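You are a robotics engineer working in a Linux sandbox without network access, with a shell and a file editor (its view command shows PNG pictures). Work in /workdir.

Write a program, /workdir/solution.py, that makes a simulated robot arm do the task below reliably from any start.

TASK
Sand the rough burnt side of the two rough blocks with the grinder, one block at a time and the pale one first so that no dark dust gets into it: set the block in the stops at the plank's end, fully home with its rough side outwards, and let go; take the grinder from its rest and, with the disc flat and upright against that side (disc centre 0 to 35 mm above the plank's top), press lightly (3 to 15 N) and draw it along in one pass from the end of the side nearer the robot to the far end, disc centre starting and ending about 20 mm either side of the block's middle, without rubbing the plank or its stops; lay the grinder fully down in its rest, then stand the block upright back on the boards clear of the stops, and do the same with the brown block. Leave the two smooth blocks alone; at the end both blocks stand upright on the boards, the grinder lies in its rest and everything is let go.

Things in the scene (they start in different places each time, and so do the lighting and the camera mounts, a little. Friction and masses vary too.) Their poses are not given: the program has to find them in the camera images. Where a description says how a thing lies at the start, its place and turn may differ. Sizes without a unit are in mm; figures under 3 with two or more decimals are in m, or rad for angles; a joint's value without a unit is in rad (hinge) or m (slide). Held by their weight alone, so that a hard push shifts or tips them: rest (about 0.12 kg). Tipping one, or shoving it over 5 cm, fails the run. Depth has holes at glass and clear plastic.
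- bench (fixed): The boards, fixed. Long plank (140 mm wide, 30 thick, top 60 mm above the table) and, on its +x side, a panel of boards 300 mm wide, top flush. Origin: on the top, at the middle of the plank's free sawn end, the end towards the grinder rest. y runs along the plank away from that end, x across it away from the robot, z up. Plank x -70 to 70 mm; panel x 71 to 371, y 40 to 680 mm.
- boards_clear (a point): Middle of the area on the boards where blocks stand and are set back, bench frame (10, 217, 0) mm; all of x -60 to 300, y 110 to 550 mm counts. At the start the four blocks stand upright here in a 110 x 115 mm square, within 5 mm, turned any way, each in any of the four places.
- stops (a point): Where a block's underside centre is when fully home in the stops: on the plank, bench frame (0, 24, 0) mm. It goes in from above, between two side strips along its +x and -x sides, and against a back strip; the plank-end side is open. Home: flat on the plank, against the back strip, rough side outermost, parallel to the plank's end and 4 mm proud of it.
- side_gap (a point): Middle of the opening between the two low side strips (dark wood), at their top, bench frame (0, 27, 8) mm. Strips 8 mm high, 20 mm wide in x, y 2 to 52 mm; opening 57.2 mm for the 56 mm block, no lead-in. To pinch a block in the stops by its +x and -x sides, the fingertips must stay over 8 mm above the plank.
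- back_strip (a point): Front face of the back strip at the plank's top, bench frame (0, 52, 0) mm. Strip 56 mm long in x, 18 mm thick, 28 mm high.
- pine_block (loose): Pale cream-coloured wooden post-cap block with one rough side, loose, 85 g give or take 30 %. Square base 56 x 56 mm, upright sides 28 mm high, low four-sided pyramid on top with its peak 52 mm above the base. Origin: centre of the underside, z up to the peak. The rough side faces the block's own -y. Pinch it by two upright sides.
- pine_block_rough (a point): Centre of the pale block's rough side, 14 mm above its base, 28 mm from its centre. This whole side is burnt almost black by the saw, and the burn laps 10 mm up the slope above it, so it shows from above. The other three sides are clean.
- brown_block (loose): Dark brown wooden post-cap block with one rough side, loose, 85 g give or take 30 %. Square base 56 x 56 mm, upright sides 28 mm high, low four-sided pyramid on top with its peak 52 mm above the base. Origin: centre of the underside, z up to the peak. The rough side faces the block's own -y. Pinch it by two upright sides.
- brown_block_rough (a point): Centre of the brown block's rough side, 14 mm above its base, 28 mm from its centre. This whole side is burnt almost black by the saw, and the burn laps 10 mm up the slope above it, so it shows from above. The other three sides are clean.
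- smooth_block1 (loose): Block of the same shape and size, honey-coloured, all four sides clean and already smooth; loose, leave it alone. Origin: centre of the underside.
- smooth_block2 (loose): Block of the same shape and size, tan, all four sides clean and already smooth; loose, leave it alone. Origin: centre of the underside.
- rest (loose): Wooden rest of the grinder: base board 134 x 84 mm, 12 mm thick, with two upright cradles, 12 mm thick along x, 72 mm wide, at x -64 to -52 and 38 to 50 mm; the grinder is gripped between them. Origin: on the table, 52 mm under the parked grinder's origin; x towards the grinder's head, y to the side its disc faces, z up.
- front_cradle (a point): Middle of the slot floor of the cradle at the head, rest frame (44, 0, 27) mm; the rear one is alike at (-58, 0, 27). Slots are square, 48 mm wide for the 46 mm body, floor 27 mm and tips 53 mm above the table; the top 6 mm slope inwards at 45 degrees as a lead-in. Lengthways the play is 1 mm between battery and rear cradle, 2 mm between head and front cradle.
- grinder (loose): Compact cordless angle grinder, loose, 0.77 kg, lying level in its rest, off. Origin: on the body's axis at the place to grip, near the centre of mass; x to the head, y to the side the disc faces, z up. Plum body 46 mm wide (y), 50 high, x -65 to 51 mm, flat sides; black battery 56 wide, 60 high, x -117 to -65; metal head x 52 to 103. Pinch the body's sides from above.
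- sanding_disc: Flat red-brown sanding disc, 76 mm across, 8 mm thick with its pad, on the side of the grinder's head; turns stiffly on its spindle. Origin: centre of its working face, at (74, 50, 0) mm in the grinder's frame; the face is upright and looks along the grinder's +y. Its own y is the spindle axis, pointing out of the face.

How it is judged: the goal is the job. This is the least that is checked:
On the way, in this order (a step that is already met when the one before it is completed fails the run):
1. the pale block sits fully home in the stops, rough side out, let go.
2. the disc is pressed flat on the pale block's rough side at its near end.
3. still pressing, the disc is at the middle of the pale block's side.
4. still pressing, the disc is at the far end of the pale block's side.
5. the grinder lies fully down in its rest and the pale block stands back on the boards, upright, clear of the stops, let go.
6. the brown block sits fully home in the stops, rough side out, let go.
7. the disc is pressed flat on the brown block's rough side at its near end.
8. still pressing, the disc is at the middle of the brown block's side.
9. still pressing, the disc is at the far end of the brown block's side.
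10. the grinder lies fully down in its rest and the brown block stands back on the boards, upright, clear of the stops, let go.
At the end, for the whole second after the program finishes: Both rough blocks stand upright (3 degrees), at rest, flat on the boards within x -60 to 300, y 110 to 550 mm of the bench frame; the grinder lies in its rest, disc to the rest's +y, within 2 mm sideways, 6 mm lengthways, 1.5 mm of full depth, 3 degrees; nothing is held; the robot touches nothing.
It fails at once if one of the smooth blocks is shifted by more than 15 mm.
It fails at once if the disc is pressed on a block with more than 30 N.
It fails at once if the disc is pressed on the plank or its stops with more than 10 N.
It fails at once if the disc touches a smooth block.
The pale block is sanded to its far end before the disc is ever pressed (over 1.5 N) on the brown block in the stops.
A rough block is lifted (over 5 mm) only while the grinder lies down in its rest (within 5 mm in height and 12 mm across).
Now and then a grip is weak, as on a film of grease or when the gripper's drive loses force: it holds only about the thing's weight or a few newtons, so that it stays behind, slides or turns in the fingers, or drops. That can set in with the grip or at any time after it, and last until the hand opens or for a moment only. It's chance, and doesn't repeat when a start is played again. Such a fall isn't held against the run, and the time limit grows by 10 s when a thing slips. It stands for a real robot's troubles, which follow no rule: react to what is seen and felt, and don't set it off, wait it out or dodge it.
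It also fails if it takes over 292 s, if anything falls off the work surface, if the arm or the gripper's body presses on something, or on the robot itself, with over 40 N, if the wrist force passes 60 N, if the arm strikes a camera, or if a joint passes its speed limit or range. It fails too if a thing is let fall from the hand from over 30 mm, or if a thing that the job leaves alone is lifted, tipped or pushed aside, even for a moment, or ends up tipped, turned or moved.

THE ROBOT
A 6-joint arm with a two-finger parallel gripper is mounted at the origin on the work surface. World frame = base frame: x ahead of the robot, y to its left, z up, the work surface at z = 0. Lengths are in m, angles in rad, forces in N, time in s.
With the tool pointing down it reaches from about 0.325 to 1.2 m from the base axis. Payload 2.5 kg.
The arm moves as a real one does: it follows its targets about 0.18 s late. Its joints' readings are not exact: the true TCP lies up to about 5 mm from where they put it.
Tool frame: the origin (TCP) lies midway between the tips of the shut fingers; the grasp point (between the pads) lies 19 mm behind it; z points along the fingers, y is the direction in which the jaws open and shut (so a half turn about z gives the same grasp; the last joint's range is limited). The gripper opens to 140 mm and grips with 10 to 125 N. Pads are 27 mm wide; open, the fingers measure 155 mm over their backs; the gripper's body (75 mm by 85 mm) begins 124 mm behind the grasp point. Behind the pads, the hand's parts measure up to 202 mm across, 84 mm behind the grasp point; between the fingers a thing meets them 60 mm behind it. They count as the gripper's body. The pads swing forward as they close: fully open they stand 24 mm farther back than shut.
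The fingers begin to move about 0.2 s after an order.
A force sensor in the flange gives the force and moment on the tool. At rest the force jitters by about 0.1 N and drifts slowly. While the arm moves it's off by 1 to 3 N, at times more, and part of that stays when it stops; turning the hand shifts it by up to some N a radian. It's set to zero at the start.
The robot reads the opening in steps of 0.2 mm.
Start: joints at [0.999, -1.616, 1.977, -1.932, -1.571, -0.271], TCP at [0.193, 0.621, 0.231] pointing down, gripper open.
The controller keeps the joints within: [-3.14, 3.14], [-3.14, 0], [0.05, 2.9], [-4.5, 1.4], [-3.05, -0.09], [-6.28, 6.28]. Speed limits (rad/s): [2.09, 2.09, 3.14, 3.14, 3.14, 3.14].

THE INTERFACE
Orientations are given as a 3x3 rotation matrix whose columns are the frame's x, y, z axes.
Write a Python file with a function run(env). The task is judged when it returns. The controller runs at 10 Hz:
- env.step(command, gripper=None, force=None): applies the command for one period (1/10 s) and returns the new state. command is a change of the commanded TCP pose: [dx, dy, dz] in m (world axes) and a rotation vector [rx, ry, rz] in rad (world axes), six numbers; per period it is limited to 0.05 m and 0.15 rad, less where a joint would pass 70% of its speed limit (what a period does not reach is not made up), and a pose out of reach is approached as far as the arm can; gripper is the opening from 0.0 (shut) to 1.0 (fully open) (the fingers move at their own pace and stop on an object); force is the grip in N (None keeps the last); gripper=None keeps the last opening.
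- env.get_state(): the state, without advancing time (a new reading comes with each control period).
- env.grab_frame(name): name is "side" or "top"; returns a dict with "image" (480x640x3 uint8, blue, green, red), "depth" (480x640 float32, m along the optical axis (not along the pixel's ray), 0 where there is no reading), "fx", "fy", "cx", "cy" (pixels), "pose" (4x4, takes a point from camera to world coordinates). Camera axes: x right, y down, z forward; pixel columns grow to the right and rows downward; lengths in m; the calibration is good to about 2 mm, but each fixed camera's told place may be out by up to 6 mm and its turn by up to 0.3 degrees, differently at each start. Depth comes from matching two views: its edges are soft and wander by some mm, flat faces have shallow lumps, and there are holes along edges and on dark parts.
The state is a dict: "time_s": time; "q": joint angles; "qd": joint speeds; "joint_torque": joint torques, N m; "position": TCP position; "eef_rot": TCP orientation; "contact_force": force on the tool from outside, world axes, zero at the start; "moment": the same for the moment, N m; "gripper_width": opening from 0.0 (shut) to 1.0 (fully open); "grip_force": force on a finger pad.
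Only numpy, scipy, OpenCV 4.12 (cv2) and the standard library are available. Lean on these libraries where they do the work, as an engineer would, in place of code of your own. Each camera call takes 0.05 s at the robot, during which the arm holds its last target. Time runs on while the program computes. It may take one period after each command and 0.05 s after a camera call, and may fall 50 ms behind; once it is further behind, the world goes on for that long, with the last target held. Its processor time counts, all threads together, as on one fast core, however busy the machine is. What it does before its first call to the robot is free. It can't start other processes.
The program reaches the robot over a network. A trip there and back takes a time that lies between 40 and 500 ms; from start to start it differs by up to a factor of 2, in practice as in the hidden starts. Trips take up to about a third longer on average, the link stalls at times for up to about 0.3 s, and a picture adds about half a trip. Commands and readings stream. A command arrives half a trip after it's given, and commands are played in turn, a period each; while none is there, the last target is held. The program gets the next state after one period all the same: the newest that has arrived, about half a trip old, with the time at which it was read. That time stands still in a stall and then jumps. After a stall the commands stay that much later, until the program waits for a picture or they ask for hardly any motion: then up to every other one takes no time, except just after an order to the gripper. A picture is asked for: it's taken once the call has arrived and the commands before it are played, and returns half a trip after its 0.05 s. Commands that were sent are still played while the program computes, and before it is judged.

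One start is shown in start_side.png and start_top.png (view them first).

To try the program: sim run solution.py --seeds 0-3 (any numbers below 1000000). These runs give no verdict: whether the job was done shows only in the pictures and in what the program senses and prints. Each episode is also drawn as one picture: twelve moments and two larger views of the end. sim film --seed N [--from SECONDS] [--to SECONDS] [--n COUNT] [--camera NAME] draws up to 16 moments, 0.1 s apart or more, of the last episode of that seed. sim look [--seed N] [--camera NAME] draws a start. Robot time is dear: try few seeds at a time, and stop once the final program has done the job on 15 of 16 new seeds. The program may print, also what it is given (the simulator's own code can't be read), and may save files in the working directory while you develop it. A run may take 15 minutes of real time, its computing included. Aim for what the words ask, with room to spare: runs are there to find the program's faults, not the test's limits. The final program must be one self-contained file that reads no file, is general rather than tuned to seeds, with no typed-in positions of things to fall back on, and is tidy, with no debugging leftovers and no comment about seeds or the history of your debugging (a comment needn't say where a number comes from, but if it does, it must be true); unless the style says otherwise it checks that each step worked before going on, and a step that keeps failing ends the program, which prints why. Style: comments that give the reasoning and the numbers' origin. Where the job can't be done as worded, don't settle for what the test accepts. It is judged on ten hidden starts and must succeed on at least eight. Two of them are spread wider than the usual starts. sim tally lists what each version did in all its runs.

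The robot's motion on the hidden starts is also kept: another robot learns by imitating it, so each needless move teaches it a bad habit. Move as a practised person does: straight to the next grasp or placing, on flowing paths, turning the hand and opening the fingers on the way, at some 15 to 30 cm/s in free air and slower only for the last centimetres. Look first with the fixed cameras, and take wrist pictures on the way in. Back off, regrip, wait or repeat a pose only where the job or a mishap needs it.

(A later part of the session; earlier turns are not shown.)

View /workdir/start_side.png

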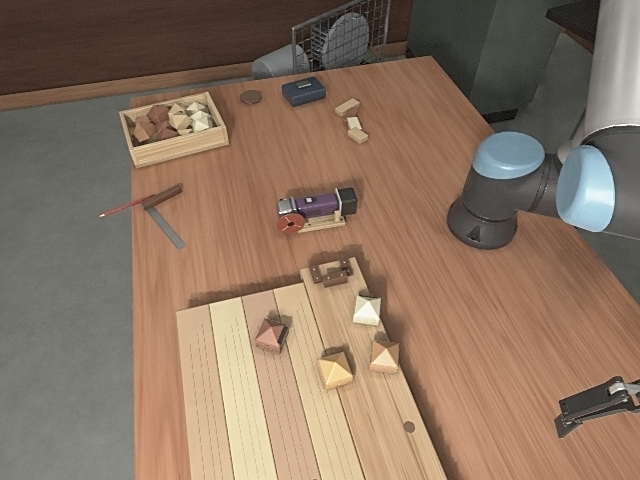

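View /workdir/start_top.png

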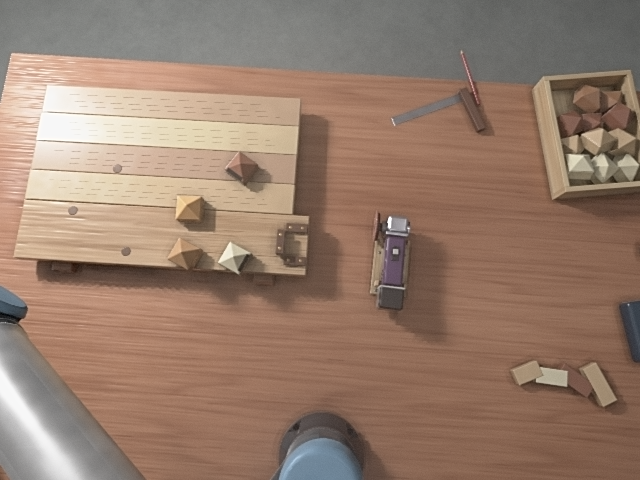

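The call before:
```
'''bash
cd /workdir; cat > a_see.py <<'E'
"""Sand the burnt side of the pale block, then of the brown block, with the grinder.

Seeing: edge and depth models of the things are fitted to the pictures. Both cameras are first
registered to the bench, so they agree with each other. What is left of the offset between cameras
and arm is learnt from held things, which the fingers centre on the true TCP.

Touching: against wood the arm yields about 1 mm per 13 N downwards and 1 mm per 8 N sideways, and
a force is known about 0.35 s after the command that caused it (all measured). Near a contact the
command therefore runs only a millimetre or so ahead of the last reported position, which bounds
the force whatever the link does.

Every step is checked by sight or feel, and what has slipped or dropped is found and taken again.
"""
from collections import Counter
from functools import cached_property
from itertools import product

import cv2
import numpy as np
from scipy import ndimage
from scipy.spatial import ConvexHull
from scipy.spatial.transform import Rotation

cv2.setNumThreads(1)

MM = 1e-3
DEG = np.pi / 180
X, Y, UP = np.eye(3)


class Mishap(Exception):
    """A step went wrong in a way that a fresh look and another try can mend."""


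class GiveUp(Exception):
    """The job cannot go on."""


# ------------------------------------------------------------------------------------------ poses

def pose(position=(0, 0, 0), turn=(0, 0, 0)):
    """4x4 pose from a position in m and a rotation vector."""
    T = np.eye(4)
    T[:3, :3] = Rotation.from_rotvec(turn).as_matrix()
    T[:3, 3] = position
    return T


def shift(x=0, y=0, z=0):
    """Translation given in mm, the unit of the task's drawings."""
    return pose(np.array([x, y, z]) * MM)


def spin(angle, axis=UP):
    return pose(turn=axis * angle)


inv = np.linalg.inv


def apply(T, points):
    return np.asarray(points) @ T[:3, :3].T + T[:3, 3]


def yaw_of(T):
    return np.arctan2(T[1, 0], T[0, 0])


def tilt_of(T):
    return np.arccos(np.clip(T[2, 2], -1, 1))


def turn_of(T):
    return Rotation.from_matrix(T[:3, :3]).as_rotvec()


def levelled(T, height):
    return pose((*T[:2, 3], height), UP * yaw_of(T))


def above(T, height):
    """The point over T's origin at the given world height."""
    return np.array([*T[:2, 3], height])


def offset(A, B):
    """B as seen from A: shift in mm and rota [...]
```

    def measured(self):
        T = pose(self.state["position"])
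        T[:3, :3] = self.state["eef_rot"] @ HAND_AXES
        return T

    @property
    def width(self):
        return self.state["gripper_width"] * STROKE

    @property
    def wrench(self):
        """Force and moment since the last tare."""
        return np.r_[self.state["contact_force"], self.state["moment"]] - self.zero

    @property
    def lag(self):
        """How far the hand stands short of its target, leaving out the sag under its load."""
        return self.target[:3, 3] + self.sag - self.state["position"]

    def tare(self):
        """At rest and free of contact. The sensor's zero wanders by several N on every long move."""
        self.zero = np.r_[self.state["contact_force"], self.state["moment"]]
        self.sag = self.state["position"] - self.target[:3, 3]

    def push(self, direction):
        """Force that the hand exerts in a level direction, from the moment, which is far less noisy."""
        return -np.cross(UP, self.wrench[3:]) @ direction / SENSOR_HEIGHT

    def step(self, T=None):
        T = self.target if T is None else T
        command = np.r_[T[:3, 3] - self.target[:3, 3], turn_of(T @ inv(self.target))]
        self.state = self.env.step(command, **self.order)
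        self.target, self.order = T, {}
        if self.held_width and self.width < self.held_width - 6 * MM:
            self.held_width = None
            raise Mishap("it has left the fingers")

    def hold(self, periods):
        for _ in range(periods):
            self.step()

    def wait_for(self, condition, periods=15):
        for _ in range(periods):
            if condition():
                return True
            self.step()
        return condition()

    def settle(self):
        """Wait until the readings are from after the arm has come to rest."""
        until = self.state["time_s"] + 0.45
        self.wait_for(lambda: self.state["time_s"] > until and abs(self.state["qd"]).max() < 0.012)

    def move(self, goal, via=(), speed=0.28, rounding=20 * MM, ease=0, straight=(0, 0), turn=None):
        """One flowing move. The last `ease` metres are slow; the hand turns on the way, except over the
        `straight` lengths at either end."""
        start = self.target
        s, p = rounded_path([start[:3, 3], *via, goal[:3, 3]], rounding)
        turn = turn_of(goal @ inv(start)) if turn is None else turn
        first, last = min(straight[0], 0.4 * s[-1]), s[-1] - min(straight[1], 0.4 * s[-1])
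        u = np.clip((s - first) / (last - first), 0, 1)
        turned = u * u * (3 - 2 * u)
        curvature = np.linalg.norm(np.gradient(np.gradient(p, s, axis=0), s, axis=0), axis=1)
        v = np.minimum(speed, np.sqrt(1.0 / (curvature + 1e-6)))                    # 1 m/s^2 in the bends
        v = np.minimum(v, 1.4 / (np.linalg.norm(turn) * np.gradient(turned, s) + 1e-9))  # the limit is 1.5 rad/s
        v = np.where(s > s[-1] - ease, np.minimum(v, 0.045), v)
        v[[0, -1]] = 0
        v = np.sqrt((v ** 2 + 2 * 0.7 * abs(s[:, None] - s)).min(1))                # 0.7 m/s^2 along the path
        t = np.r_[0, np.cumsum(2 * s[1] / (v[1:] + v[:-1]))]
        for tick in np.linspace(0, t[-1], int(np.ceil(t[-1] / PERIOD)) + 1)[1:]:
            T = pose(turn=turn * np.interp(tick, t, turned)) @ start
            T[:3, 3] = [np.interp(tick, t, c) for c in p.T]
            self.step(T)

    def feel(self, goal, lead, touching, wait=True):
        """Creep straight to the goal's position, at most `lead` ahead of the reported position, until
        `touching()`. Returns whether it touched."""
        way = goal[:3, 3] - self.target[:3, 3]
        left, way = np.linalg.norm(way), unit(way + 1e-12)
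        stuck_until = self.state["time_s"] + 1.5
        while not touching():
            if left < 1e-6 and (not wait or self.lag @ way < 0.2 * MM):
                return False
            advance = np.clip(lead - self.lag @ way, 0, min(left, lead / 3))
            if advance > 0.03 * MM:
                stuck_until = self.state["time_s"] + 1.0
            elif self.state["time_s"] > stuck_until:
                return left > 1e-6
            self.step(pose(way * advance) @ self.target)
            left -= advance
        return True

    def open(self, width):
        """Goes out with the next step, so the fingers move on the way."""
        self.order, self.held_width = {"gripper": width / STROKE}, None

    def close_on(self, width, force):
        # Aim only a little inside the thing: if it slips out, the fingers do not chase and fling it.
        self.order = {"gripper": (width - 14 * MM) / STROKE, "force": force}

    def confirm_grip(self, width, force):
        self.wait_for(lambda: self.state["grip_force"] > 0.6 * force and self.width < width + 3 * MM, 8)
        if not -7 * MM < self.width - width < 4 * MM:
            raise Mishap("the fingers did not close on it")
        self.held_width = self.width
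        if self.state["grip_force"] < 0.5 * force:
            raise Mishap("the grip is weak")

    def handier(self, H, then_turn=0.0):
        """Of the two half-turn twins of a grasp, the one that needs less turning and leaves the last
        joint room for turning by `then_turn` afterwards."""
        def cost(twin):
            turn = yaw_of(twin @ inv(self.target))
            swing = np.arctan2(twin[1, 3], twin[0, 3]) - np.arctan2(self.target[1, 3], self.target[0, 3])
            joint = self.state["q"][5] + swing - turn
            farthest = max(abs(joint), abs(joint - then_turn))
            return abs(turn) + 0.1 * farthest + 10 * (farthest > 5.2)

        return min((H, H @ spin(np.pi)), key=cost)
E
cat > c_job.py <<'E'


# -------------------------------------------------------------------------------------------- job

OPENING = 82 * MM           # about as much room to a block (13 mm) as to its nearest possible neighbour
TRAVEL_HEIGHT = 138 * MM    # empty fingers clear the blocks' peaks (112 mm) in the bends too
BLOCK_WIDTH, BLOCK_FORCE = 56 * MM, 20      # light, so that the block slides before a bump gets hard
BLOCK_GRASP = shift(z=12) @ spin(np.pi / 2)  # at this opening the tips are 14.5 mm up: strips 8, side 28
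GRINDER_WIDTH, GRINDER_FORCE = 46 * MM, 100
GRINDER_GRASP = shift(z=-19)                # the grasp point on the body's axis
LIFT = shift(z=42)          # takes the battery (22 mm up) over the cradles' tips (53 mm)
DISC_HEIGHT = 23            # of 0 to 35 mm; keeps the body above the cradles if the rest is close by
PRESS = 8.5                 # N, of 3 to 15
TRIES = 6


def hand_points(opening):
    """Corner points of the pads, the linkage and the gripper's body, in the hand frame."""
    half = opening / MM / 2
    rows = [(13.5, y, z) for y in (half, half + 7.5) for z in (5, 20, 35)]
    rows += [(16, half + 22, 55), (18, half + 31, 80), (18, half + 31, 110), (40, 43, 143), (40, 0, 143)]
    return np.array([(a * x, b * y, z) for x, y, z in rows for a in (-1, 0, 1) for b in (-1, 1)]) * MM


class Job:
    def __init__(self, env):
        self.env, self.arm = env, Arm(env)
        self.first = {name: View(env.grab_frame(name)) for name in ("top", "side")}
        views = list(self.first.values())
        self.bench = find_bench(views)
        self.blocks = find_blocks(views, self.bench)
        self.grinder = find_parked_grinder(views)
        self.rest = self.grinder @ inv(PARKED)
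        self.bias = np.eye(4)       # takes the arm's coordinates to the cameras'
        self.grip = np.eye(4)       # the held thing in the hand frame
        self.seat_hand = None       # where the hand let go of the block that is now home
        self.park_hand = None       # where it let go of the grinder
        self.parked = True
        self.sanded = False

    # ---- frames and looking

    def hand_at(self, T):
        """The arm pose that puts the hand at T."""
        return inv(self.bias) @ T

    def holding_at(self, T):
        """The arm pose that puts the held thing at T."""
        return self.hand_at(T @ inv(self.grip))

    @property
    def held(self):
        return self.bias @ self.arm.target @ self.grip

    def note_grip(self, seen, centred=False):
        """Take the held thing's pose from a picture. The fingers centre it, so if it sits squarely any
        offset along the jaw axis is the error between cameras and arm."""
        if centred:
            hand = self.bias @ self.arm.target
            jaws = unit(hand[:3, 1] * (1, 1, 0))
            self.bias = pose(jaws * ((seen - hand)[:3, 3] @ jaws)) @ self.bias
        self.grip = inv(self.bias @ self.arm.target) @ seen

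    def look(self, camera="side", wait=3):
        """A picture once the arm has caught up. While working, the wrist hides things from the top camera."""
        self.arm.hold(wait)
        view = View(self.env.grab_frame(camera), self.first[camera])
        self.arm.state = self.env.get_state()
        return view

    def let_go(self):
        """Open the fingers and take a picture meanwhile."""
        self.arm.open(OPENING)
        view = self.look(wait=3)
        if not self.arm.wait_for(lambda: self.arm.width > OPENING - 12 * MM):
            raise GiveUp("the fingers do not open")
        return view

    def surroundings(self, but):
        things = {name: (BLOCK, T) for name, T in self.blocks.items()}
        things.update(bench=(BENCH, self.bench), rest=(REST, self.rest), grinder=(GRINDER, self.grinder))
        return [thing for name, thing in things.items() if name != but]

    def room(self, points, but):
        """Each point's distance from the table and from all known things but one."""
        return np.min([points[:, 2]] + [shape.distance(T, points) for shape, T in self.surroundings(but)], 0)

    def best_grasp(self, options, but):
        """Of (penalty, hand pose, opening, ...) the one with the least penalty plus lack of room."""
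        def cost(option):
            penalty, H, opening = option[:3]
            return penalty + 3 * max(0, 7 - self.room(apply(H, hand_points(opening)), but).min() / MM)

        return min(options, key=cost)

    def reach(self, H, opening=OPENING):
        """Bring the empty hand up, over and down along its fingers to H."""
        arm, start = self.arm, self.arm.target
        arm.open(opening)
        if np.linalg.norm((H - start)[:3, 3]) < 4 * MM and np.linalg.norm(turn_of(H @ inv(start))) < 5 * DEG:
            arm.move(H)
            arm.wait_for(lambda: arm.width > opening - 4 * MM)
        else:
            height = max(TRAVEL_HEIGHT, H[2, 3] + 45 * MM)
            out, into = (T[:3, 3] + T[:3, 2] * (height - T[2, 3]) / T[2, 2] for T in (start, H))
            via = [out, into] if start[2, 3] < height else [into + UP * 20 * MM]
            clear = [max(0, height - 15 * MM - T[2, 3]) for T in (start, H)]
            arm.move(H, via, rounding=25 * MM, ease=14 * MM, straight=clear)
        arm.hold(1)

    def withdraw(self):
        T = self.arm.target
        self.arm.move(T @ pose(UP * max(TRAVEL_HEIGHT - T[2, 3], 10 * MM)))

    # ---- blocks

    def take_block(self, H, opening=OPENING):
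        self.reach(H, opening)
        self.arm.close_on(BLOCK_WIDTH, BLOCK_FORCE)
        self.arm.hold(3)
        self.arm.confirm_grip(BLOCK_WIDTH, BLOCK_FORCE)

    def take_standing_block(self, name, goal_yaw=None):
        """Pinch a block that stands about upright. Returns whether it is by the sides that suit the stops."""
        T = self.blocks[name]
        options = [(12 * quarter + up + abs(along) / 3 + 3 * (opening < OPENING),
                    T @ spin(quarter * np.pi / 2) @ shift(0, along, up) @ BLOCK_GRASP, opening, quarter)
                   for quarter, up, along, opening in product((0, 1), (0, 4), (0, -9, 9), (OPENING, 70 * MM))]
        _, H, opening, quarter = self.best_grasp(options, name)
        H = self.arm.handier(H, 0 if goal_yaw is None else yaw_of(spin(goal_yaw) @ inv(T)))
        self.take_block(self.hand_at(H), opening)
        self.grip = inv(H) @ T
        return quarter == 0

    def carry_block(self, name, T):
        """Carry the held block to T, no higher than the back strip or a block on the way requires."""
        start, goal = self.held, self.holding_at(T)
        line = np.linspace(start[:2, 3], T[:2, 3], 30)
        nearest = min(np.linalg.norm(line - B[:2, 3], axis=1).min() for n, B in self.blocks.items() if n != name)
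        height = BENCH_TOP + (68 if nearest < 92 * MM else 50) * MM + (goal - T)[2, 3]
        here = self.arm.target
        height = max(height, here[2, 3], goal[2, 3])
        self.arm.move(goal, [above(here, height), above(goal, height)], ease=8 * MM,
                      straight=(0.6 * (height - here[2, 3]), 0.8 * (height - goal[2, 3])))

    def free_spot(self, name):
        """The nearest place where the whole block is inside the set-back area and the open fingers
        (49 mm) miss the neighbours' corners (40 mm)."""
        spots = apply(self.bench, np.array(list(product(range(-30, 261, 5), range(145, 511, 5), [0]))) * MM)
        for other, T in self.blocks.items():
            if other != name:
                spots = spots[np.linalg.norm(spots - T[:3, 3], axis=1) > 100 * MM]
        return spots[np.linalg.norm(spots - self.held[:3, 3], axis=1).argmin()]

    def set_block_down(self, name, T, doubt=2.0):
        """Carry the held block to T, feel for the boards over the last `doubt` mm and let go."""
        arm = self.arm
        self.carry_block(name, shift(z=doubt + 1) @ T)
        self.blocks[name] = T
        arm.wait_for(lambda: arm.measured[2, 3] - arm.target[2, 3] < 1.0 * MM, 6)
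        arm.tare()
        arm.sag = np.zeros(3)
        arm.feel(self.holding_at(shift(z=-2 * doubt) @ T), 1.5 * MM, lambda: arm.wrench[2] > 2.5)
        return self.let_go()

    def see_standing(self, T, view, span=8):
        """The block's pose if it stands flat on the boards near T, else None."""
        T = search(BLOCK, [levelled(T, BENCH_TOP)], [view], span)
        T, match = fit(BLOCK, T, [view], FLAT)
        tilted = fit(BLOCK, T, [view], LOOSE, (2, 1.5, 1.5))[0]
        print("   standing", "%.2f" % match, *np.round(offset(T, tilted), 1))  # DBG
        return T if match > 0.27 and tilt_of(tilted) < 5 * DEG else None

    def stand_on_boards(self, name, doubt=2.0):
        spot = pose(self.free_spot(name), UP * yaw_of(self.held))
        T = self.see_standing(spot, self.set_block_down(name, spot, doubt))
        if T is None:
            raise Mishap("the block does not stand where it was set")
        self.blocks[name] = T

    def stand_up(self, name):
        """Roll a toppled block towards upright by at most a quarter turn, the hand leaning half of that
        each way. From a pyramid face (139 degrees) it goes onto its side first."""
        T, options = self.blocks[name], []
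        jaws = min(T[:3, 0], T[:3, 1], key=lambda axis: abs(axis[2]))
        jaws = jaws * np.sign(np.cross(T[:3, 2], UP) @ jaws)
        roll = tilt_of(T) if tilt_of(T) < 105 * DEG else tilt_of(T) - 90 * DEG
        H = pose(apply(T, (0, 0, 17 * MM)))
        H[:3, 0] = unit(np.cross(jaws, UP))
        H[:3, 1], H[:3, 2] = jaws, np.cross(H[:3, 0], jaws)
        for share, depth, opening in product((0.5, 0.35, 0.65), (3, -2), (OPENING, 70 * MM)):
            options.append((20 * abs(share - 0.5) + (depth < 0) + 3 * (opening < OPENING),
                            H @ spin(-share * roll, Y) @ shift(z=-depth), opening))
        _, H, opening = self.best_grasp(options, name)
        H = self.arm.handier(H)
        self.take_block(self.hand_at(H), opening)
        self.grip = inv(H) @ T
        rolled = spin(roll, jaws) @ pose(turn=turn_of(T))
        # Find the spot and heading at which the leaning hand has room.
        options = []
        for heading, step in product((0, 45, -45, 90, -90), ((0, 0), (60, 0), (120, 0), (120, 60))):
            S = spin(heading * DEG) @ rolled
            S[:3, 3] = self.free_spot(name) + self.bench[:3, :2] @ step * MM
            S[2, 3] -= apply(S, BLOCK.corners)[:, 2].min() - BENCH_TOP
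            crowded = min(np.linalg.norm(S[:2, 3] - B[:2, 3]) for n, B in self.blocks.items() if n != name) < 0.1
            options.append((abs(heading) / 20 + sum(step) / 40 + 50 * crowded, S @ inv(self.grip), OPENING, S))
        S = self.best_grasp(options, name)[3]
        self.set_block_down(name, S, doubt=6)
        self.find_block_again(name)

    def seat_block(self, name):
        home = self.bench @ HOME
        if not self.take_standing_block(name, yaw_of(home)):
            return self.stand_on_boards(name, doubt=5)
        # Hover clear of the strips even if the cameras are 8 mm out or the block has slid down.
        self.carry_block(name, home @ shift(0, -10, 24))
        self.blocks[name] = self.held
        view = self.look(wait=4)
        self.arm.tare()
        seen, match = fit(BLOCK, search(BLOCK, [self.held], [view], 14), [view],
                          freedom(5, 5, 0.2, 0.2, 0.2, 0.3), depth_noise=20 * MM)
        loose, loose_match = fit(BLOCK, seen, [view], freedom(10, 10, 10, 15, 1, 1), (4, 3, 2, 1.5, 1.5))
        slid, turned = offset(seen, loose)
        print("   hover", "%.2f %.2f" % (match, loose_match), offset(self.held, seen)[0].round(2), slid.round(1), turned.round(1))  # DBG
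        if match < 0.27 or abs(slid[2]) > 4 or abs(turned[0]) > 4 or self.arm.state["grip_force"] < BLOCK_FORCE / 2:
            print(f"{name} block: it has shifted in the fingers; setting it down for a new grip")
            self.note_grip(loose)
            return self.stand_on_boards(name, doubt=8)
        self.note_grip(seen, centred=True)
        self.insert(home)
        hand = self.arm.target
        T = self.see_standing(home, self.let_go(), span=4)
        print("   home", None if T is None else np.round(offset(home, T), 1).ravel())  # DBG
        if T is None or np.linalg.norm(offset(home, T)[0]) > 2.2:
            raise Mishap("the block is not home")
        self.blocks[name], self.seat_hand = home, hand

    def insert(self, home):
        """Lower the block between the side strips 2.5 mm short of the back strip, then slide it home."""
        arm = self.arm
        x, yaw, stride, last_side = 0.0, 0.0, 0.8, 0

        def at(y, z):
            return self.holding_at(home @ shift(x, y, z) @ spin(yaw))

        arm.move(at(-2.5, 10), [at(-3.5, 18)[:3, 3]], speed=0.06)
        for _ in range(9):
            if not arm.feel(at(-2.5, 4.5), 1.5 * MM, lambda: arm.wrench[2] > 3, wait=False):
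                break
            arm.settle()
            if (self.held[2, 3] - arm.lag[2]) - BENCH_TOP < 6 * MM or arm.wrench[2] < 3:
                break
            # It sits on a strip. The play is 1.2 mm, so step off by less than that, away from the side
            # which the moment names. A change of side means that a corner catches: turn that in too.
            wrenches = []
            for _ in range(2):
                wrenches.append(arm.wrench)
                arm.step()
            force, moment = np.mean(wrenches, 0).reshape(2, 3) @ home[:3, :3]
            lever = SENSOR_HEIGHT + BLOCK_GRASP[2, 3]
            contact = np.array([-moment[1] - lever * force[0], moment[0] - lever * force[1]]) / force[2]
            side = np.sign(contact[0])
            print("   strip", x, force.round(1), (contact / MM).round(0))  # DBG
            if side == -last_side:
                stride = max(stride / 2, 0.3)
                yaw += side * np.sign(contact[1]) * 0.35 * DEG
            height = (self.held[2, 3] - arm.lag[2] - BENCH_TOP) / MM + 0.8
            arm.step(at(-2.5, height))
            x, last_side = x - side * stride, side
            arm.step(at(-2.5, height))
            arm.settle()
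        else:
            raise Mishap("the block does not go between the strips")
        floor = lambda: arm.wrench[2] > 6
        arm.feel(at(-2.0, 1.2), 2 * MM, floor, wait=False)
        back = home[:3, 1]
        touched = arm.feel(pose(back * 6 * MM) @ arm.target, 1.2 * MM, lambda: arm.push(back) > 2)
        print("   back", touched, offset(home, self.held)[0].round(1), arm.wrench.round(1))  # DBG
        arm.feel(pose(UP * (BENCH_TOP - self.held[2, 3])) @ arm.target, 1.5 * MM, floor, wait=False)
        arm.hold(1)

    def put_back(self, name):
        if self.seat_hand is None:
            self.take_standing_block(name)
            self.stand_on_boards(name, doubt=4)
        else:
            H, self.seat_hand = self.arm.handier(self.seat_hand), None
            self.take_block(H)
            self.note_grip(self.blocks[name])
            self.stand_on_boards(name)

    # ---- grinder

    def see_held_grinder(self, view, sweep=False):
        """Between the pads the grinder can only slide and pitch, which one picture measures well."""
        held = self.held
        sigma = freedom(15, 0.3, 15, 0.2, 15, 0.3)
        T, match = fit(GRINDER, held, [view], sigma, (4, 3, 2, 1.5, 1.5))
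        if match < 0.28:
            pitched = [held @ shift(z=-15) @ spin(a * DEG, Y) for a in range(-60, 61, 4)]
            S = search(GRINDER, pitched, [view], 26, (held[:3, 0], held[:3, 2]))
            T, match = max((T, match), fit(GRINDER, S, [view], sigma), key=lambda f: f[1])
        print("   held grinder", "%.2f" % match, *np.round(offset(held, T), 1), self.arm.wrench.round(2))  # DBG
        if match < 0.18:
            raise Mishap("the grinder is not where the hand should have it")
        return T

    def has_slipped(self, seen, allowed):
        slid, turned = offset(self.held, seen)
        weak = self.arm.state["grip_force"] < GRINDER_FORCE / 2
        return weak or abs(slid[0]) > allowed or abs(slid[2]) > allowed + 1 or abs(turned[1]) > allowed

    def see_rest(self, views, span=6, turns=(0,)):
        T = search(REST, [self.rest @ spin(a * DEG) for a in turns], views, span)
        T, match = fit(REST, T, views, FLAT)
        print("   rest", "%.2f" % match, np.round(offset(self.rest, T), 1).ravel())  # DBG
        return T if match > 0.15 else self.rest

    def lies_in_rest(self, views):
        """Check by sight, and note where both are."""
        rest = self.see_rest(views)
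        T, match = fit(GRINDER, rest @ PARKED, views, freedom(5, 5, 0.5, 0.3, 5, 3))
        slid, turned = offset(rest @ PARKED, T)
        print("   parked", "%.2f" % match, slid.round(1), turned.round(1))  # DBG
        if match < 0.22 or abs(slid[:2]).max() > 3.5 or abs(turned[1:]).max() > 2.5:
            return False
        self.rest, self.grinder = rest, levelled(T, PARKED[2, 3])
        return True

    def take_grinder(self):
        """Grip the grinder, lift it clear and make sure that it has come along, before any sideways move
        could drag the rest. Returns the hand pose at which it lay in the rest, if it did."""
        arm, T, was_parked = self.arm, self.grinder, self.parked
        if was_parked and self.park_hand is not None:
            H, opening = self.park_hand, OPENING
        elif was_parked:
            H, opening = self.hand_at(T @ GRINDER_GRASP), OPENING
        else:
            options = [(up / 3 + abs(along) / 4 + 3 * (opening < OPENING), T @ shift(along, 0, up) @ GRINDER_GRASP, opening)
                       for up, along, opening in product((0, 6, 12, 18), (0, -12, 12, -24), (OPENING, 64 * MM))]
            _, H, opening = self.best_grasp(options, "grinder")
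            H = self.hand_at(H)
        H = arm.handier(H)
        self.reach(H, opening)
        self.parked, self.park_hand = False, None
        arm.close_on(GRINDER_WIDTH, GRINDER_FORCE)
        view = self.look(wait=5)
        arm.confirm_grip(GRINDER_WIDTH, GRINDER_FORCE)
        # Closing has centred the grinder, and its rest with it.
        T, match = fit(GRINDER, search(GRINDER, [T], [view], 10), [view],
                       freedom(5, 5, 0.5, 0.2, 0.5, 0.5) if was_parked else freedom(5, 5, 3, 1, 3, 1))
        print("   gripped", "%.2f" % match, *np.round(offset(self.grinder, T), 1))  # DBG
        self.note_grip(T, centred=True)
        self.grinder = T
        if was_parked:
            self.rest = levelled(T, 0)
        lowest = apply(T, GRINDER.corners)[:, 2].min()
        lift = LIFT if was_parked else pose(UP * max(78 * MM - lowest, 25 * MM))
        arm.move(lift @ H, speed=0.15)
        return H if was_parked else None

    def sand(self, name):
        """One pass along the block's side. Returns whether it was made."""
        arm, inwards = self.arm, self.bench[:3, 1]

        def at(x, gap):
            return self.holding_at(self.bench @ shift(x, -4 - gap, DISC_HEIGHT) @ inv(DISC))

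        # Square the grinder up 30 mm out, where neither its battery nor its disc can reach the plank.
        via = above(at(-20, 30), arm.target[2, 3])
        arm.move(at(-20, 5), [via], ease=8 * MM, straight=(0, 25 * MM))
        seen = self.see_held_grinder(self.look(wait=4))
        if self.has_slipped(seen, 3.5):
            self.note_grip(seen)
            return False
        arm.tare()
        arm.move(at(-20, 2.5))
        if not arm.feel(at(-20, -5), 1.1 * MM, lambda: arm.push(inwards) > 2):
            return False
        gap = -offset(at(-20, 0), arm.target)[0][1] * np.sign(arm.target[:3, 1] @ inwards)
        print("   contact gap %.1f" % gap)  # DBG

        # Integral force control. At 8 N/mm the loop gain is 0.13 a period, well damped under 4 periods' delay.
        def press_at(x):
            nonlocal gap
            stamp = arm.state["time_s"]
            arm.step(at(x, gap))
            if arm.state["time_s"] > stamp:
                gap += 0.016 * (arm.push(inwards) - PRESS)
            return arm.push(inwards)

        def steady(force):
            return 4 < force < 14 and arm.state["grip_force"] > GRINDER_FORCE / 2

        good = 0
        for _ in range(20):
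            good = good + 1 if steady(press_at(-20)) else 0
            if good == 4:
                break
        else:
            return False
        # 40 mm in 1.8 s, and 0.5 s more for the arm to arrive.
        u = np.linspace(0, 1, 19)[1:]
        forces = []
        for x in np.r_[-20 + 40 * u * u * (3 - 2 * u), [20] * 5]:
            forces.append(press_at(x))
            if not steady(forces[-1]):
                return False
        print(f"{name} block: pass made with {min(forces):.1f} to {max(forces):.1f} N")
        return True

    def back_to_rest(self):
        """Carry the grinder to just over its rest, backing straight off if it is at the plank."""
        arm, here, goal = self.arm, self.arm.target, self.holding_at(LIFT @ self.rest @ PARKED)
        out = -self.bench[:3, 1] * 25 * MM * (apply(inv(self.bench), self.held[:3, 3])[1] > -75 * MM)
        # A grinder that hangs askew needs its lowest corner raised over the cradles first.
        sunk = max(0, 60 * MM - apply(self.held, GRINDER.corners[:-48])[:, 2].min())
        height = max(here[2, 3] + sunk, goal[2, 3])
        via = [above(here, height) + out] + [above(goal, height)] * int(height > goal[2, 3] + 5 * MM)
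        arm.move(goal, via, ease=5 * MM, straight=(np.linalg.norm(via[0] - here[:3, 3]), 0))

    def lay_grinder(self, sure):
        """Lay the held grinder in its rest. `sure`: the rest is where the grinder was taken from it.
        Returns whether the grinder had kept its place in the fingers."""
        arm, kept, nudge = self.arm, True, 0.0
        self.back_to_rest()
        for attempt in range(5):
            view = self.look(wait=4)
            seen = self.see_held_grinder(view)
            slipped = self.has_slipped(seen, 1.5)
            kept = kept and not self.has_slipped(seen, 4)
            if slipped or not sure:
                far = np.linalg.norm(offset(self.held, seen)[1]) > 6
                self.note_grip(seen)
                self.rest, sure = self.see_rest([view], 12, (-4, 0, 4)), True
                arm.move(self.holding_at(LIFT @ self.rest @ PARKED), speed=0.1)
                if far and attempt < 2:
                    continue
                arm.settle()
            arm.tare()

            def at(height):
                # The lengthways play is 2 mm at the head and 1 mm at the battery: aim for its middle.
                return self.holding_at(self.rest @ PARKED @ shift(nudge - 0.5, 0, height))

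            # The battery meets the cradles' tips 31 mm up and the collar 27 mm up: feel through there.
            arm.move(at(33))
            if not arm.feel(at(22), 3 * MM, lambda: arm.wrench[2] > 5, wait=False):
                arm.move(at(3), speed=0.06)
                arm.feel(at(-4), 1.4 * MM, lambda: arm.wrench[2] > 3.5)
                break
            arm.settle()
            force, moment = arm.wrench.reshape(2, 3) @ self.rest[:3, :3]
            nudge += 1.2 * np.sign(-moment[1] - SENSOR_HEIGHT * force[0])
            print("   cradle", force.round(1), moment.round(2), nudge)  # DBG
            arm.move(self.holding_at(LIFT @ self.rest @ PARKED))
            sure = False
        else:
            raise GiveUp("the grinder does not go into its rest")
        print("   laid", offset(self.rest @ PARKED, self.held)[0].round(1), arm.wrench.round(1))  # DBG
        hand = pose(-arm.lag * UP - 0.5 * MM * UP) @ arm.target
        if not self.lies_in_rest([self.let_go()]):
            raise Mishap("the grinder does not lie in its rest")
        self.parked = True
        self.park_hand = hand if kept and np.linalg.norm(self.grip[:3, 3] + GRINDER_GRASP[:3, 3]) < 6 * MM and tilt_of(hand) < 2 * DEG else None
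        return kept

    def use_grinder(self, name):
        """Take the grinder, make the pass if it is still to be made, and lay the grinder down."""
        from_rest = self.take_grinder() is not None
        seen = self.see_held_grinder(self.look())
        passed = False
        if self.has_slipped(seen, 3):
            print("grinder: it slips in the fingers; laying it down for a new grip")
            self.note_grip(seen)
        elif from_rest and not self.sanded and self.seat_hand is not None:
            passed = self.sand(name)
            if not passed:
                print(f"{name} block: the pass was broken off; laying the grinder down for a new grip")
        # A pass counts only if the disc is known to have stayed in its place throughout.
        if self.lay_grinder(from_rest) and passed:
            self.sanded = True

    # ---- after a mishap

    def survey(self):
        """Let go, swing the arm 45 degrees aside, where it hides nothing from either camera, and look."""
        arm = self.arm
        arm.open(max(OPENING, arm.width))
        arm.wait_for(lambda: arm.width > OPENING - 4 * MM)
        here = arm.target
        bearing = min(np.arctan2(here[1, 3], here[0, 3]), np.arctan2(self.bench[1, 3], self.bench[0, 3])) - 45 * DEG
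        goal = pose((0.5 * np.cos(bearing), 0.5 * np.sin(bearing), 0.22), UP * yaw_of(here))
        out = here[:3, 3] + here[:3, 2] * max(0.17 - here[2, 3], 0.02)
        arm.move(goal, [out], rounding=35 * MM, straight=(0.08, 0))
        return [self.look("top"), self.look("side", wait=0)]

    def strange_points(self, views, but, centre, radius):
        """Points near `centre` that belong to no known thing but the named one."""
        p = np.vstack([view.cloud()[0] for view in views])
        p = p[(np.linalg.norm(p[:, :2] - centre[:2], axis=1) < radius) & (p[:, 2] > 12 * MM) & (p[:, 2] < 0.19)]
        p = p[np.linalg.norm(p[:, :2], axis=1) > 0.2]       # the robot's base
        return p[self.room(p, but) > 7 * MM]

    def find_block_again(self, name, views=None):
        site = self.arm.measured[:3, 3]
        views = views or self.survey()
        p = self.strange_points(views, name, (site + self.blocks[name][:3, 3]) / 2, 0.35)
        # A block rests on its base, on a side, or on a face of its pyramid.
        lying = [spin(a * DEG) @ spin(tip * DEG, X) for tip in (0, 90, 139.4) for a in range(0, 360 if tip else 90, 30)]
        best, best_match = None, 0.2
        for patch in clusters(p, thinnest=6)[:3]:
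            centre = p[patch].mean(0) - 10 * MM * UP
            T, match = match_cloud(BLOCK, [pose(centre) @ R @ shift(z=-20) for R in lying], p[patch], views)
            print("   stray", len(patch), "%.2f" % match, offset(self.bench, T)[0].round(1), "tilt %.1f" % (tilt_of(T) / DEG))  # DBG
            if match > best_match:
                best, best_match = T, match
        if best is None:
            raise GiveUp(f"the {name} block is nowhere to be seen")
        if tilt_of(best) < 3.5 * DEG:
            floor = min((0, BENCH_TOP), key=lambda z: abs(best[2, 3] - z))
            if abs(best[2, 3] - floor) < 4 * MM:
                best = fit(BLOCK, levelled(best, floor), views, FLAT)[0]
        self.blocks[name] = face_the_burn(best, views)[0]

    def find_grinder_again(self, name):
        views = self.survey()
        self.rest = self.see_rest(views, 40, range(-24, 25, 4))
        self.parked, self.park_hand = self.lies_in_rest(views), None
        if not self.parked:
            body = plum_points(views)
            centre = body.mean(0)
            axis = np.linalg.svd(body - centre, full_matrices=False)[2][0]
            lying = []
            for x, roll in product((axis, -axis), range(0, 360, 45)):
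                T = pose(centre - 18 * MM * UP) @ spin(np.arctan2(x[1], x[0])) @ spin(-np.arcsin(x[2]), Y)
                lying.append(T @ spin(roll * DEG, X) @ shift(7))
            self.grinder, match = match_cloud(GRINDER, lying, self.strange_points(views, "grinder", centre, 0.13), views)
            print("   stray grinder", "%.2f" % match, *np.round(offset(self.rest, self.grinder), 1))  # DBG
            if match < 0.18:
                raise GiveUp("cannot make out how the grinder lies")
            if tilt_of(self.grinder) > 60 * DEG:
                raise GiveUp("the grinder has rolled over and cannot be gripped by its sides")
        # It may have struck the block.
        home = self.bench @ HOME
        T = self.see_standing(home, views[0], span=4)
        if T is None or np.linalg.norm(offset(home, T)[0]) > 3:
            self.seat_hand = None
            self.find_block_again(name, views)

    # ---- the whole

    def is_set_back(self, name):
        T = self.blocks[name]
        x, y, z = offset(self.bench, T)[0]
        return -45 < x < 285 and 125 < y < 535 and abs(z) < 1 and tilt_of(T) < 0.5 * DEG

    def do_block(self, name):
        """Choose each step from how things stand, so that the work resumes rightly after any mishap."""
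        self.sanded, tries = False, Counter()
        while not (self.sanded and self.parked and self.is_set_back(name)):
            if not self.parked or (self.seat_hand is not None and not self.sanded):
                step = self.use_grinder
            elif tilt_of(self.blocks[name]) > 30 * DEG:
                step = self.stand_up
            else:
                step = self.put_back if self.sanded else self.seat_block
            doing = step.__name__.replace("_", " ")
            tries[doing] += 1
            if tries[doing] > TRIES:
                raise GiveUp(f"{name} block: '{doing}' keeps failing")
            print("  >", name, doing, "%.1f" % self.arm.state["time_s"])  # DBG
            try:
                step(name)
            except Mishap as mishap:
                print(f"{name} block, {doing}: {mishap}")
                if step == self.use_grinder:
                    self.find_grinder_again(name)
                else:
                    self.find_block_again(name)

    def run(self):
        for name in ("pale", "brown"):
            self.do_block(name)
        self.withdraw()
        self.arm.hold(3)


def run(env):
    try:
        Job(env).run()
        print("Both blocks are sanded and set back; the grinder lies in its rest.")
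    except GiveUp as reason:
        print(f"Stopped: {reason}.")
E
cat > d_dev.py <<'E'

_run=run
def run(env):
    env=Rec(env)
    import builtins
    def pr(*a):
        env.marks.append((len(env.log),' '.join(map(str,a)))); builtins.print('%5.1f'%env.get_state()['time_s'],*a)
    globals()['print']=pr
    np.set_printoptions(suppress=True,linewidth=200)
    try: _run(env)
    finally:
        globals()['print']=builtins.print
        env.save()
E
cat > mk.sh <<'E'
cat a_see.py b_arm.py c_job.py > lib.py
cat lib.py rec.py d_dev.py > dev.py
grep -v '# DBG$' lib.py > solution.py
E
sh mk.sh; cat > t5.py <<'E'
from lib import *
import pickle,time
np.set_printoptions(precision=1,suppress=True,linewidth=170)
for i in range(8):
    F=pickle.load(open(f'data/s{i}.pkl','rb')); V=[View(F[n][0]) for n in('top','side')]
    t=time.process_time();B=find_bench(V);t1=time.process_time();bl=find_blocks(V,B);t2=time.process_time();G=find_parked_grinder(V);t3=time.process_time()
    print(B[:3,3]*1e3,[offset(B,T)[0][:2] for T in bl.values()],offset(B,G)[0],'%.1f'%(yaw_of(G)/DEG),'%.2f %.2f %.2f'%(t1-t,t2-t1,t3-t2))
E
OMP_NUM_THREADS=1 python3 t5.py && sim run dev.py --seeds 0-1
```

```text
[550.1 -17.1  60. ] [array([-43.4, 274.7]), array([-42. , 156.4]), array([ 68.6, 275.5]), array([ 62.4, 157.2])] [   3.2 -276.6   -8. ] 6.2 0.16 0.10 0.12
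[533.1 -84.   60. ] [array([-46.6, 161.7]), array([-42.1, 276.9]), array([ 61.5, 274.2]), array([ 67. , 157.6])] [  -6.5 -118.5   -8. ] -3.0 0.13 0.10 0.11
[523.3 -10.   60. ] [array([113.4, 153.8]), array([-46.6, 161.7]), array([-45.7, 279.4]), array([ 69.4, 277.1])] [  33.7 -165.1   -8. ] -14.1 0.12 0.09 0.11
[462.6  10.4  60. ] [array([-41.9, 277. ]), array([124.1, 335.9]), array([ 60.9, 163.8]), array([-45.3, 161.3])] [  -9.1 -295.3   -8. ] -10.7 0.11 0.09 0.11
[556.9  -6.4  60. ] [array([-45. , 275.4]), array([ 70.2, 124.2]), array([ 69.3, 278.7]), array([-45.2, 162.7])] [ -52.7 -359.1   -8. ] -9.4 0.11 0.10 0.11
[483.  -32.3  60. ] [array([ 48.7, 346.1]), array([-44.6, 278.2]), array([-45.6, 163.3]), array([ 65.7, 157.5])] [ -31.6 -332.1   -8. ] -12.8 0.11 0.09 0.10
[534.2  -3.5  60. ] [array([-48.5, 163.7]), array([103.7, 179.9]), array([ 62.8, 273. ]), array([-42. , 275.5])] [ -56.9 -165.4   -8. ] -5.5 0.11 0.09 0.10
[429.3  93.2  60. ] [array([-48. , 275.6]), array([154.5, 128.3]), array([-47., 159.]), array([ 69.6, 277.6])] [ -14.2 -335.5   -8. ] 10.1 0.11 0.09 0.11
seed 0: ran (97.26 s, 0.56 s of it while the program computed)
  peaks (forces smoothed over 0.04 s; joint_speed as a share of its limit): {'wrist_N': 20.18, 'joint_speed': 0.57}
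  printed:
      0.8   > pale seat block 0.0
      7.0    hover 0.48 0.58 [-0.37 -2.67 -0.  ] [-0.4  0.9 -1.4] [ 4.2  0.2 -0.9]
      7.0 pale block: it has shifted in the fingers; setting it down for a new grip
     12.5    standing 0.55 [0.3 1.  0.4] [ 1.7 -0.6  0.3]
     12.5   > pale seat block 12.5
     17.1    hover 0.51 0.55 [-0.52  1.44  0.01] [-0.3  0.6 -1.8] [ 3.8 -0.  -0.9]
     22.3    back False [0.  4.  1.2] [-0.6 -1.4  0.9 -0.5  0.2 -0. ]
     23.2    standing 0.51 [-0.5  3.1  1.4] [ 2.9  1.4 -0.3]
     23.2    home [ 0.   0.1  0.   0.   0.  -0.9]
     23.2   > pale use grinder 23.2
     26.7    gripped 0.39 [ 1.  -5.7 -0.7] [-0.1 -0.9  0.4]
     28.0    held grinder 0.39 [ -1.5   0.2 -38.1] [0.  0.1 0.1] [ 7.84 -6.8  -6.72 -0.27 -0.19 -0.06]
     28.0 grinder: it slips in the fingers; laying it down for a new grip
     29.2    held grinder 0.40 [-0.5  0.2  0.4] [ 0.  -0.3 -0. ] [ 7.79 -6.91 -6.68 -0.26 -0.28 -0.06]
     34.7    laid [-0.5  0.  -3.7] [-0.1  0.5  4.4  0.1  0.1 -0. ]
     35.3    rest 0.50 [-3.7  1.7  0.  -0.  -0.  -0.6]
     35.3    parked 0.38 [ 2.9  0.2 -0.5] [ 0.  -1.5  0.4]
     35.3   > pale use grinder 35.3
     37.7    gripped 0.35 [ 0.5  0.2 -0.5] [ 0.  -0.8  0.3]
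     38.8    held grinder 0.45 [-2.   0.2 -3.6] [-0.1  0.1 -0.2] [ 0.73  0.44 -0.17  0.01  0.06 -0.  ]
     40.8    held grinder 0.39 [-2.8  1.  -3.1] [-0.2  0.8 -0.6] [ 0.63 -0.87  0.9  -0.02 -0.02 -0.02]
     41.4    contact gap 2.1
     44.1 pale block: pass made with 7.8 to 9.3 N
     46.1    held grinder 0.46 [-2.4  0.4 -3.8] [ 0.  -0.1 -0.3] [-0.24  2.09 -0.59  0.06  0.01  0.01]
     46.1    rest 0.53 [-0.5  0.8 -0.   0.  -0.  -0.6]
     51.7    laid [-0.5  0.  -3.3] [-0.5  0.7  4.8  0.2  0.1 -0. ]
     52.2    rest 0.49 [-1.2  0.1  0.   0.  -0.  -0.2]
     52.2    parked 0.36 [ 1.8  1.1 -0.3] [ 0.1 -1.1  0.7]
     52.2   > pale put back 52.2
     59.6    standing 0.57 [-0.1  1.7  1.3] [2.  0.  0.1]
     59.6   > brown seat block 59.6
     64.7    hover 0.52 0.54 [-0.79  1.81  0.  ] [-0.6 -1.  -0.4] [-1.5  0.7 -0.8]
     68.7    back True [0.  0.9 1.2] [-0.3 -3.8 -0.6 -1.1  0.2  0.1]
     69.7    standing 0.51 [-1.7  0.5  0.8] [-0.4  2.7 -1.8]
     69.7    home [ 0.1 -0.5  0.  -0.   0.  -0.7]
     69.7   > brown use grinder 69.7
     73.2    gripped 0.38 [ 0.1 -1.4 -0.5] [ 0.  -0.8 -0.2]
     74.3    held grinder 0.46 [-1.8  0.3 -3. ] [ 0.1  0.5 -0.3] [ 7.78 -7.06 -7.6  -0.27 -0.31 -0.06]
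     76.3    held grinder 0.38 [-2.3  0.6 -2.7] [-0.3  0.7 -0.4] [ 8.36 -8.38 -7.21 -0.32 -0.37 -0.08]
     76.8    contact gap 2.3
     79.6 brown block: pass made with 6.7 to 8.8 N
     81.6    held grinder 0.46 [-2.   0.4 -3.4] [ 0.1 -0.2 -0.1] [-0.49  3.11  0.56  0.11 -0.    0.02]
     81.6    rest 0.54 [-0.6  0.6 -0.   0.  -0.  -0.5]
     86.9    laid [-0.5  0.  -3. ] [-0.8  0.5  4.1  0.2  0.1  0. ]
     87.5    rest 0.53 [-0.8  0.   0.   0.  -0.  -0.2]
     87.5    parked 0.36 [ 1.1  0.4 -0.9] [ 0.1 -1.1  0.6]
     87.5   > brown put back 87.5
     94.8    standing 0.42 [ 0.3 -0.9 -1. ] [-1.1 -0.5  0.2]
     95.8 Both blocks are sanded and set back; the grinder lies in its rest.
    LOG /workdir/data/r_7628940031.pkl
seed 1: ran (92.93 s, 1.23 s of it while the program computed)
  peaks (forces smoothed over 0.04 s; joint_speed as a share of its limit): {'wrist_N': 31.08, 'joint_speed': 0.54}
  printed:
      0.7   > pale seat block 0.0
      6.7    hover 0.49 0.48 [-3.37 -0.36  0.02] [-0.2  0.1 -0.7] [1.  0.5 0.7]
     10.1    back True [0.  0.3 1.2] [ 0.  -3.8 -0.6 -1.1 -0.1  0.1]
     11.0    standing 0.53 [0.1 1.2 1.7] [-0.5  0.5 -0.1]
     11.0    home [ 0.3 -1.3  0.  -0.   0.   0.5]
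     11.0   > pale use grinder 11.0
     14.4    gripped 0.35 [ 1.3  2.3 -1. ] [ 0.1 -1.   0.4]
     15.4    held grinder 0.36 [-1.6 -0.2 -1.5] [-0.1  0.5  0.5] [-7.71 -2.25 -7.8  -0.03  0.13 -0.01]
     17.0    held grinder 0.35 [-1.2  0.1 -0.9] [-0.   0.3  0.8] [-7.64 -2.8  -6.69 -0.04  0.01 -0.01]
     18.3    contact gap -0.2
     21.0 pale block: pass made with 7.6 to 8.4 N
     22.4    held grinder 0.39 [-2.1 -0.1 -2.2] [-0.2  0.   0.4] [-0.61  1.15 -0.17 -0.    0.    0.01]
     22.4    rest 0.42 [-1.6  0.7 -0.  -0.   0.  -0.6]
     27.2    laid [-0.5  0.  -2. ] [-0.4 -0.7  3.7  0.1  0.1 -0. ]
     27.7    rest 0.32 [ 1.4 -1.7  0.   0.   0.   1.8]
     27.7    parked 0.43 [-1.4  2.4 -1.1] [-0.  -2.  -1.4]
     27.7   > pale put back 27.7
     34.7    standing 0.51 [0.3 1.8 1.1] [ 1.4 -0.6 -0.1]
     34.7   > brown seat block 34.7
     40.8    hover 0.44 0.47 [ 0.82  2.52 -0.08] [-0.4 -2.6 -2.2] [-0.5 -0.1  0.3]
     45.1    back True [ 0.  -1.4  1.7] [-5.7 -3.1 26.4 -0.8  2.5  0. ]
     45.7    standing 0.48 [0.1 2.  1.7] [ 0.8  0.7 -0.5]
     45.7    home [-0.  -5.2  0.   0.   0.   0.9]
     45.7 brown block, seat block: the block is not home
     49.1    stray 840 0.46 [-0.  18.5 -0.2] tilt 1.5
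     49.2    stray 96 0.29 [-259.7  178.   112.9] tilt 90.2
     49.2    stray 60 0.12 [-69.  121.9 -22.3] tilt 107.1
     49.2   > brown seat block 48.8
     54.1    hover 0.46 0.46 [-0.82  0.22  0.  ] [ 0.1  0.2 -0.2] [ 0.7 -0.4 -0.1]
     57.8    back True [0.  0.9 1.2] [ 2.  -1.5 -0.8 -1.  -0.5  0.1]
     58.7    standing 0.45 [0.2 2.  1.6] [ 1.7  0.5 -0.6]
     58.7    home [ 0.5 -1.2  0.   0.   0.   0.6]
     58.7   > brown use grinder 58.7
     61.9    gripped 0.35 [ 0.8  0.3 -0.4] [-0.1 -1.4 -0.5]
     62.7 brown block, use grinder: it has left the fingers
     66.7    rest 0.35 [-0.9 -1.3  0.   0.  -0.  -1.1]
     66.7    rest 0.34 [-0. -0.  0.  0. -0. -0.]
     66.7    parked 0.35 [ 0.4 -0.5 -1.3] [-0.8 -1.4  0.5]
     66.7    standing 0.48 [ 2.5  0.  -2.3] [ 0.5 -3.4 -0.2]
     66.7   > brown use grinder 66.4
     70.2    gripped 0.35 [ 0.5 -0.2 -0.8] [ 0.1 -1.2 -0. ]
     71.3    held grinder 0.43 [-1.6 -0.5 -2.9] [-0.   0.   0.4] [-0.87  7.53 -8.49  0.01  0.06 -0.13]
     72.9    held grinder 0.38 [-1.4 -0.  -1.8] [-0.1 -0.8  0.7] [-0.87  7.62 -6.78  0.03 -0.03 -0.14]
     74.5    contact gap -1.0
     77.2 brown block: pass made with 8.2 to 8.4 N
     78.6    held grinder 0.42 [-2.  -0.4 -2.4] [ 0.  -0.   0.3] [-0.34  0.47 -0.79 -0.02 -0.01  0.  ]
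     78.6    rest 0.39 [-0.7 -2.4  0.   0.   0.  -0.8]
     83.4    laid [-0.5  0.  -2.1] [-0.9  1.2  4.5  0.5  0.2  0. ]
     83.9    rest 0.40 [ 1.7 -1.6  0.   0.  -0.   2.2]
     83.9    parked 0.42 [-1.7  1.9 -1. ] [ 0.1 -2.  -1.8]
     83.9   > brown put back 83.9
     90.5    standing 0.53 [-0.2 -0.  -0.6] [ 1.1  0.  -0.2]
     91.5 Both blocks are sanded and set back; the grinder lies in its rest.
    LOG /workdir/data/r_7622122492.pkl
seed 0 drawn, picture: /workdir/pics/film_11_0.png
seed 1 drawn, picture: /workdir/pics/film_11_1.png
2 run
```

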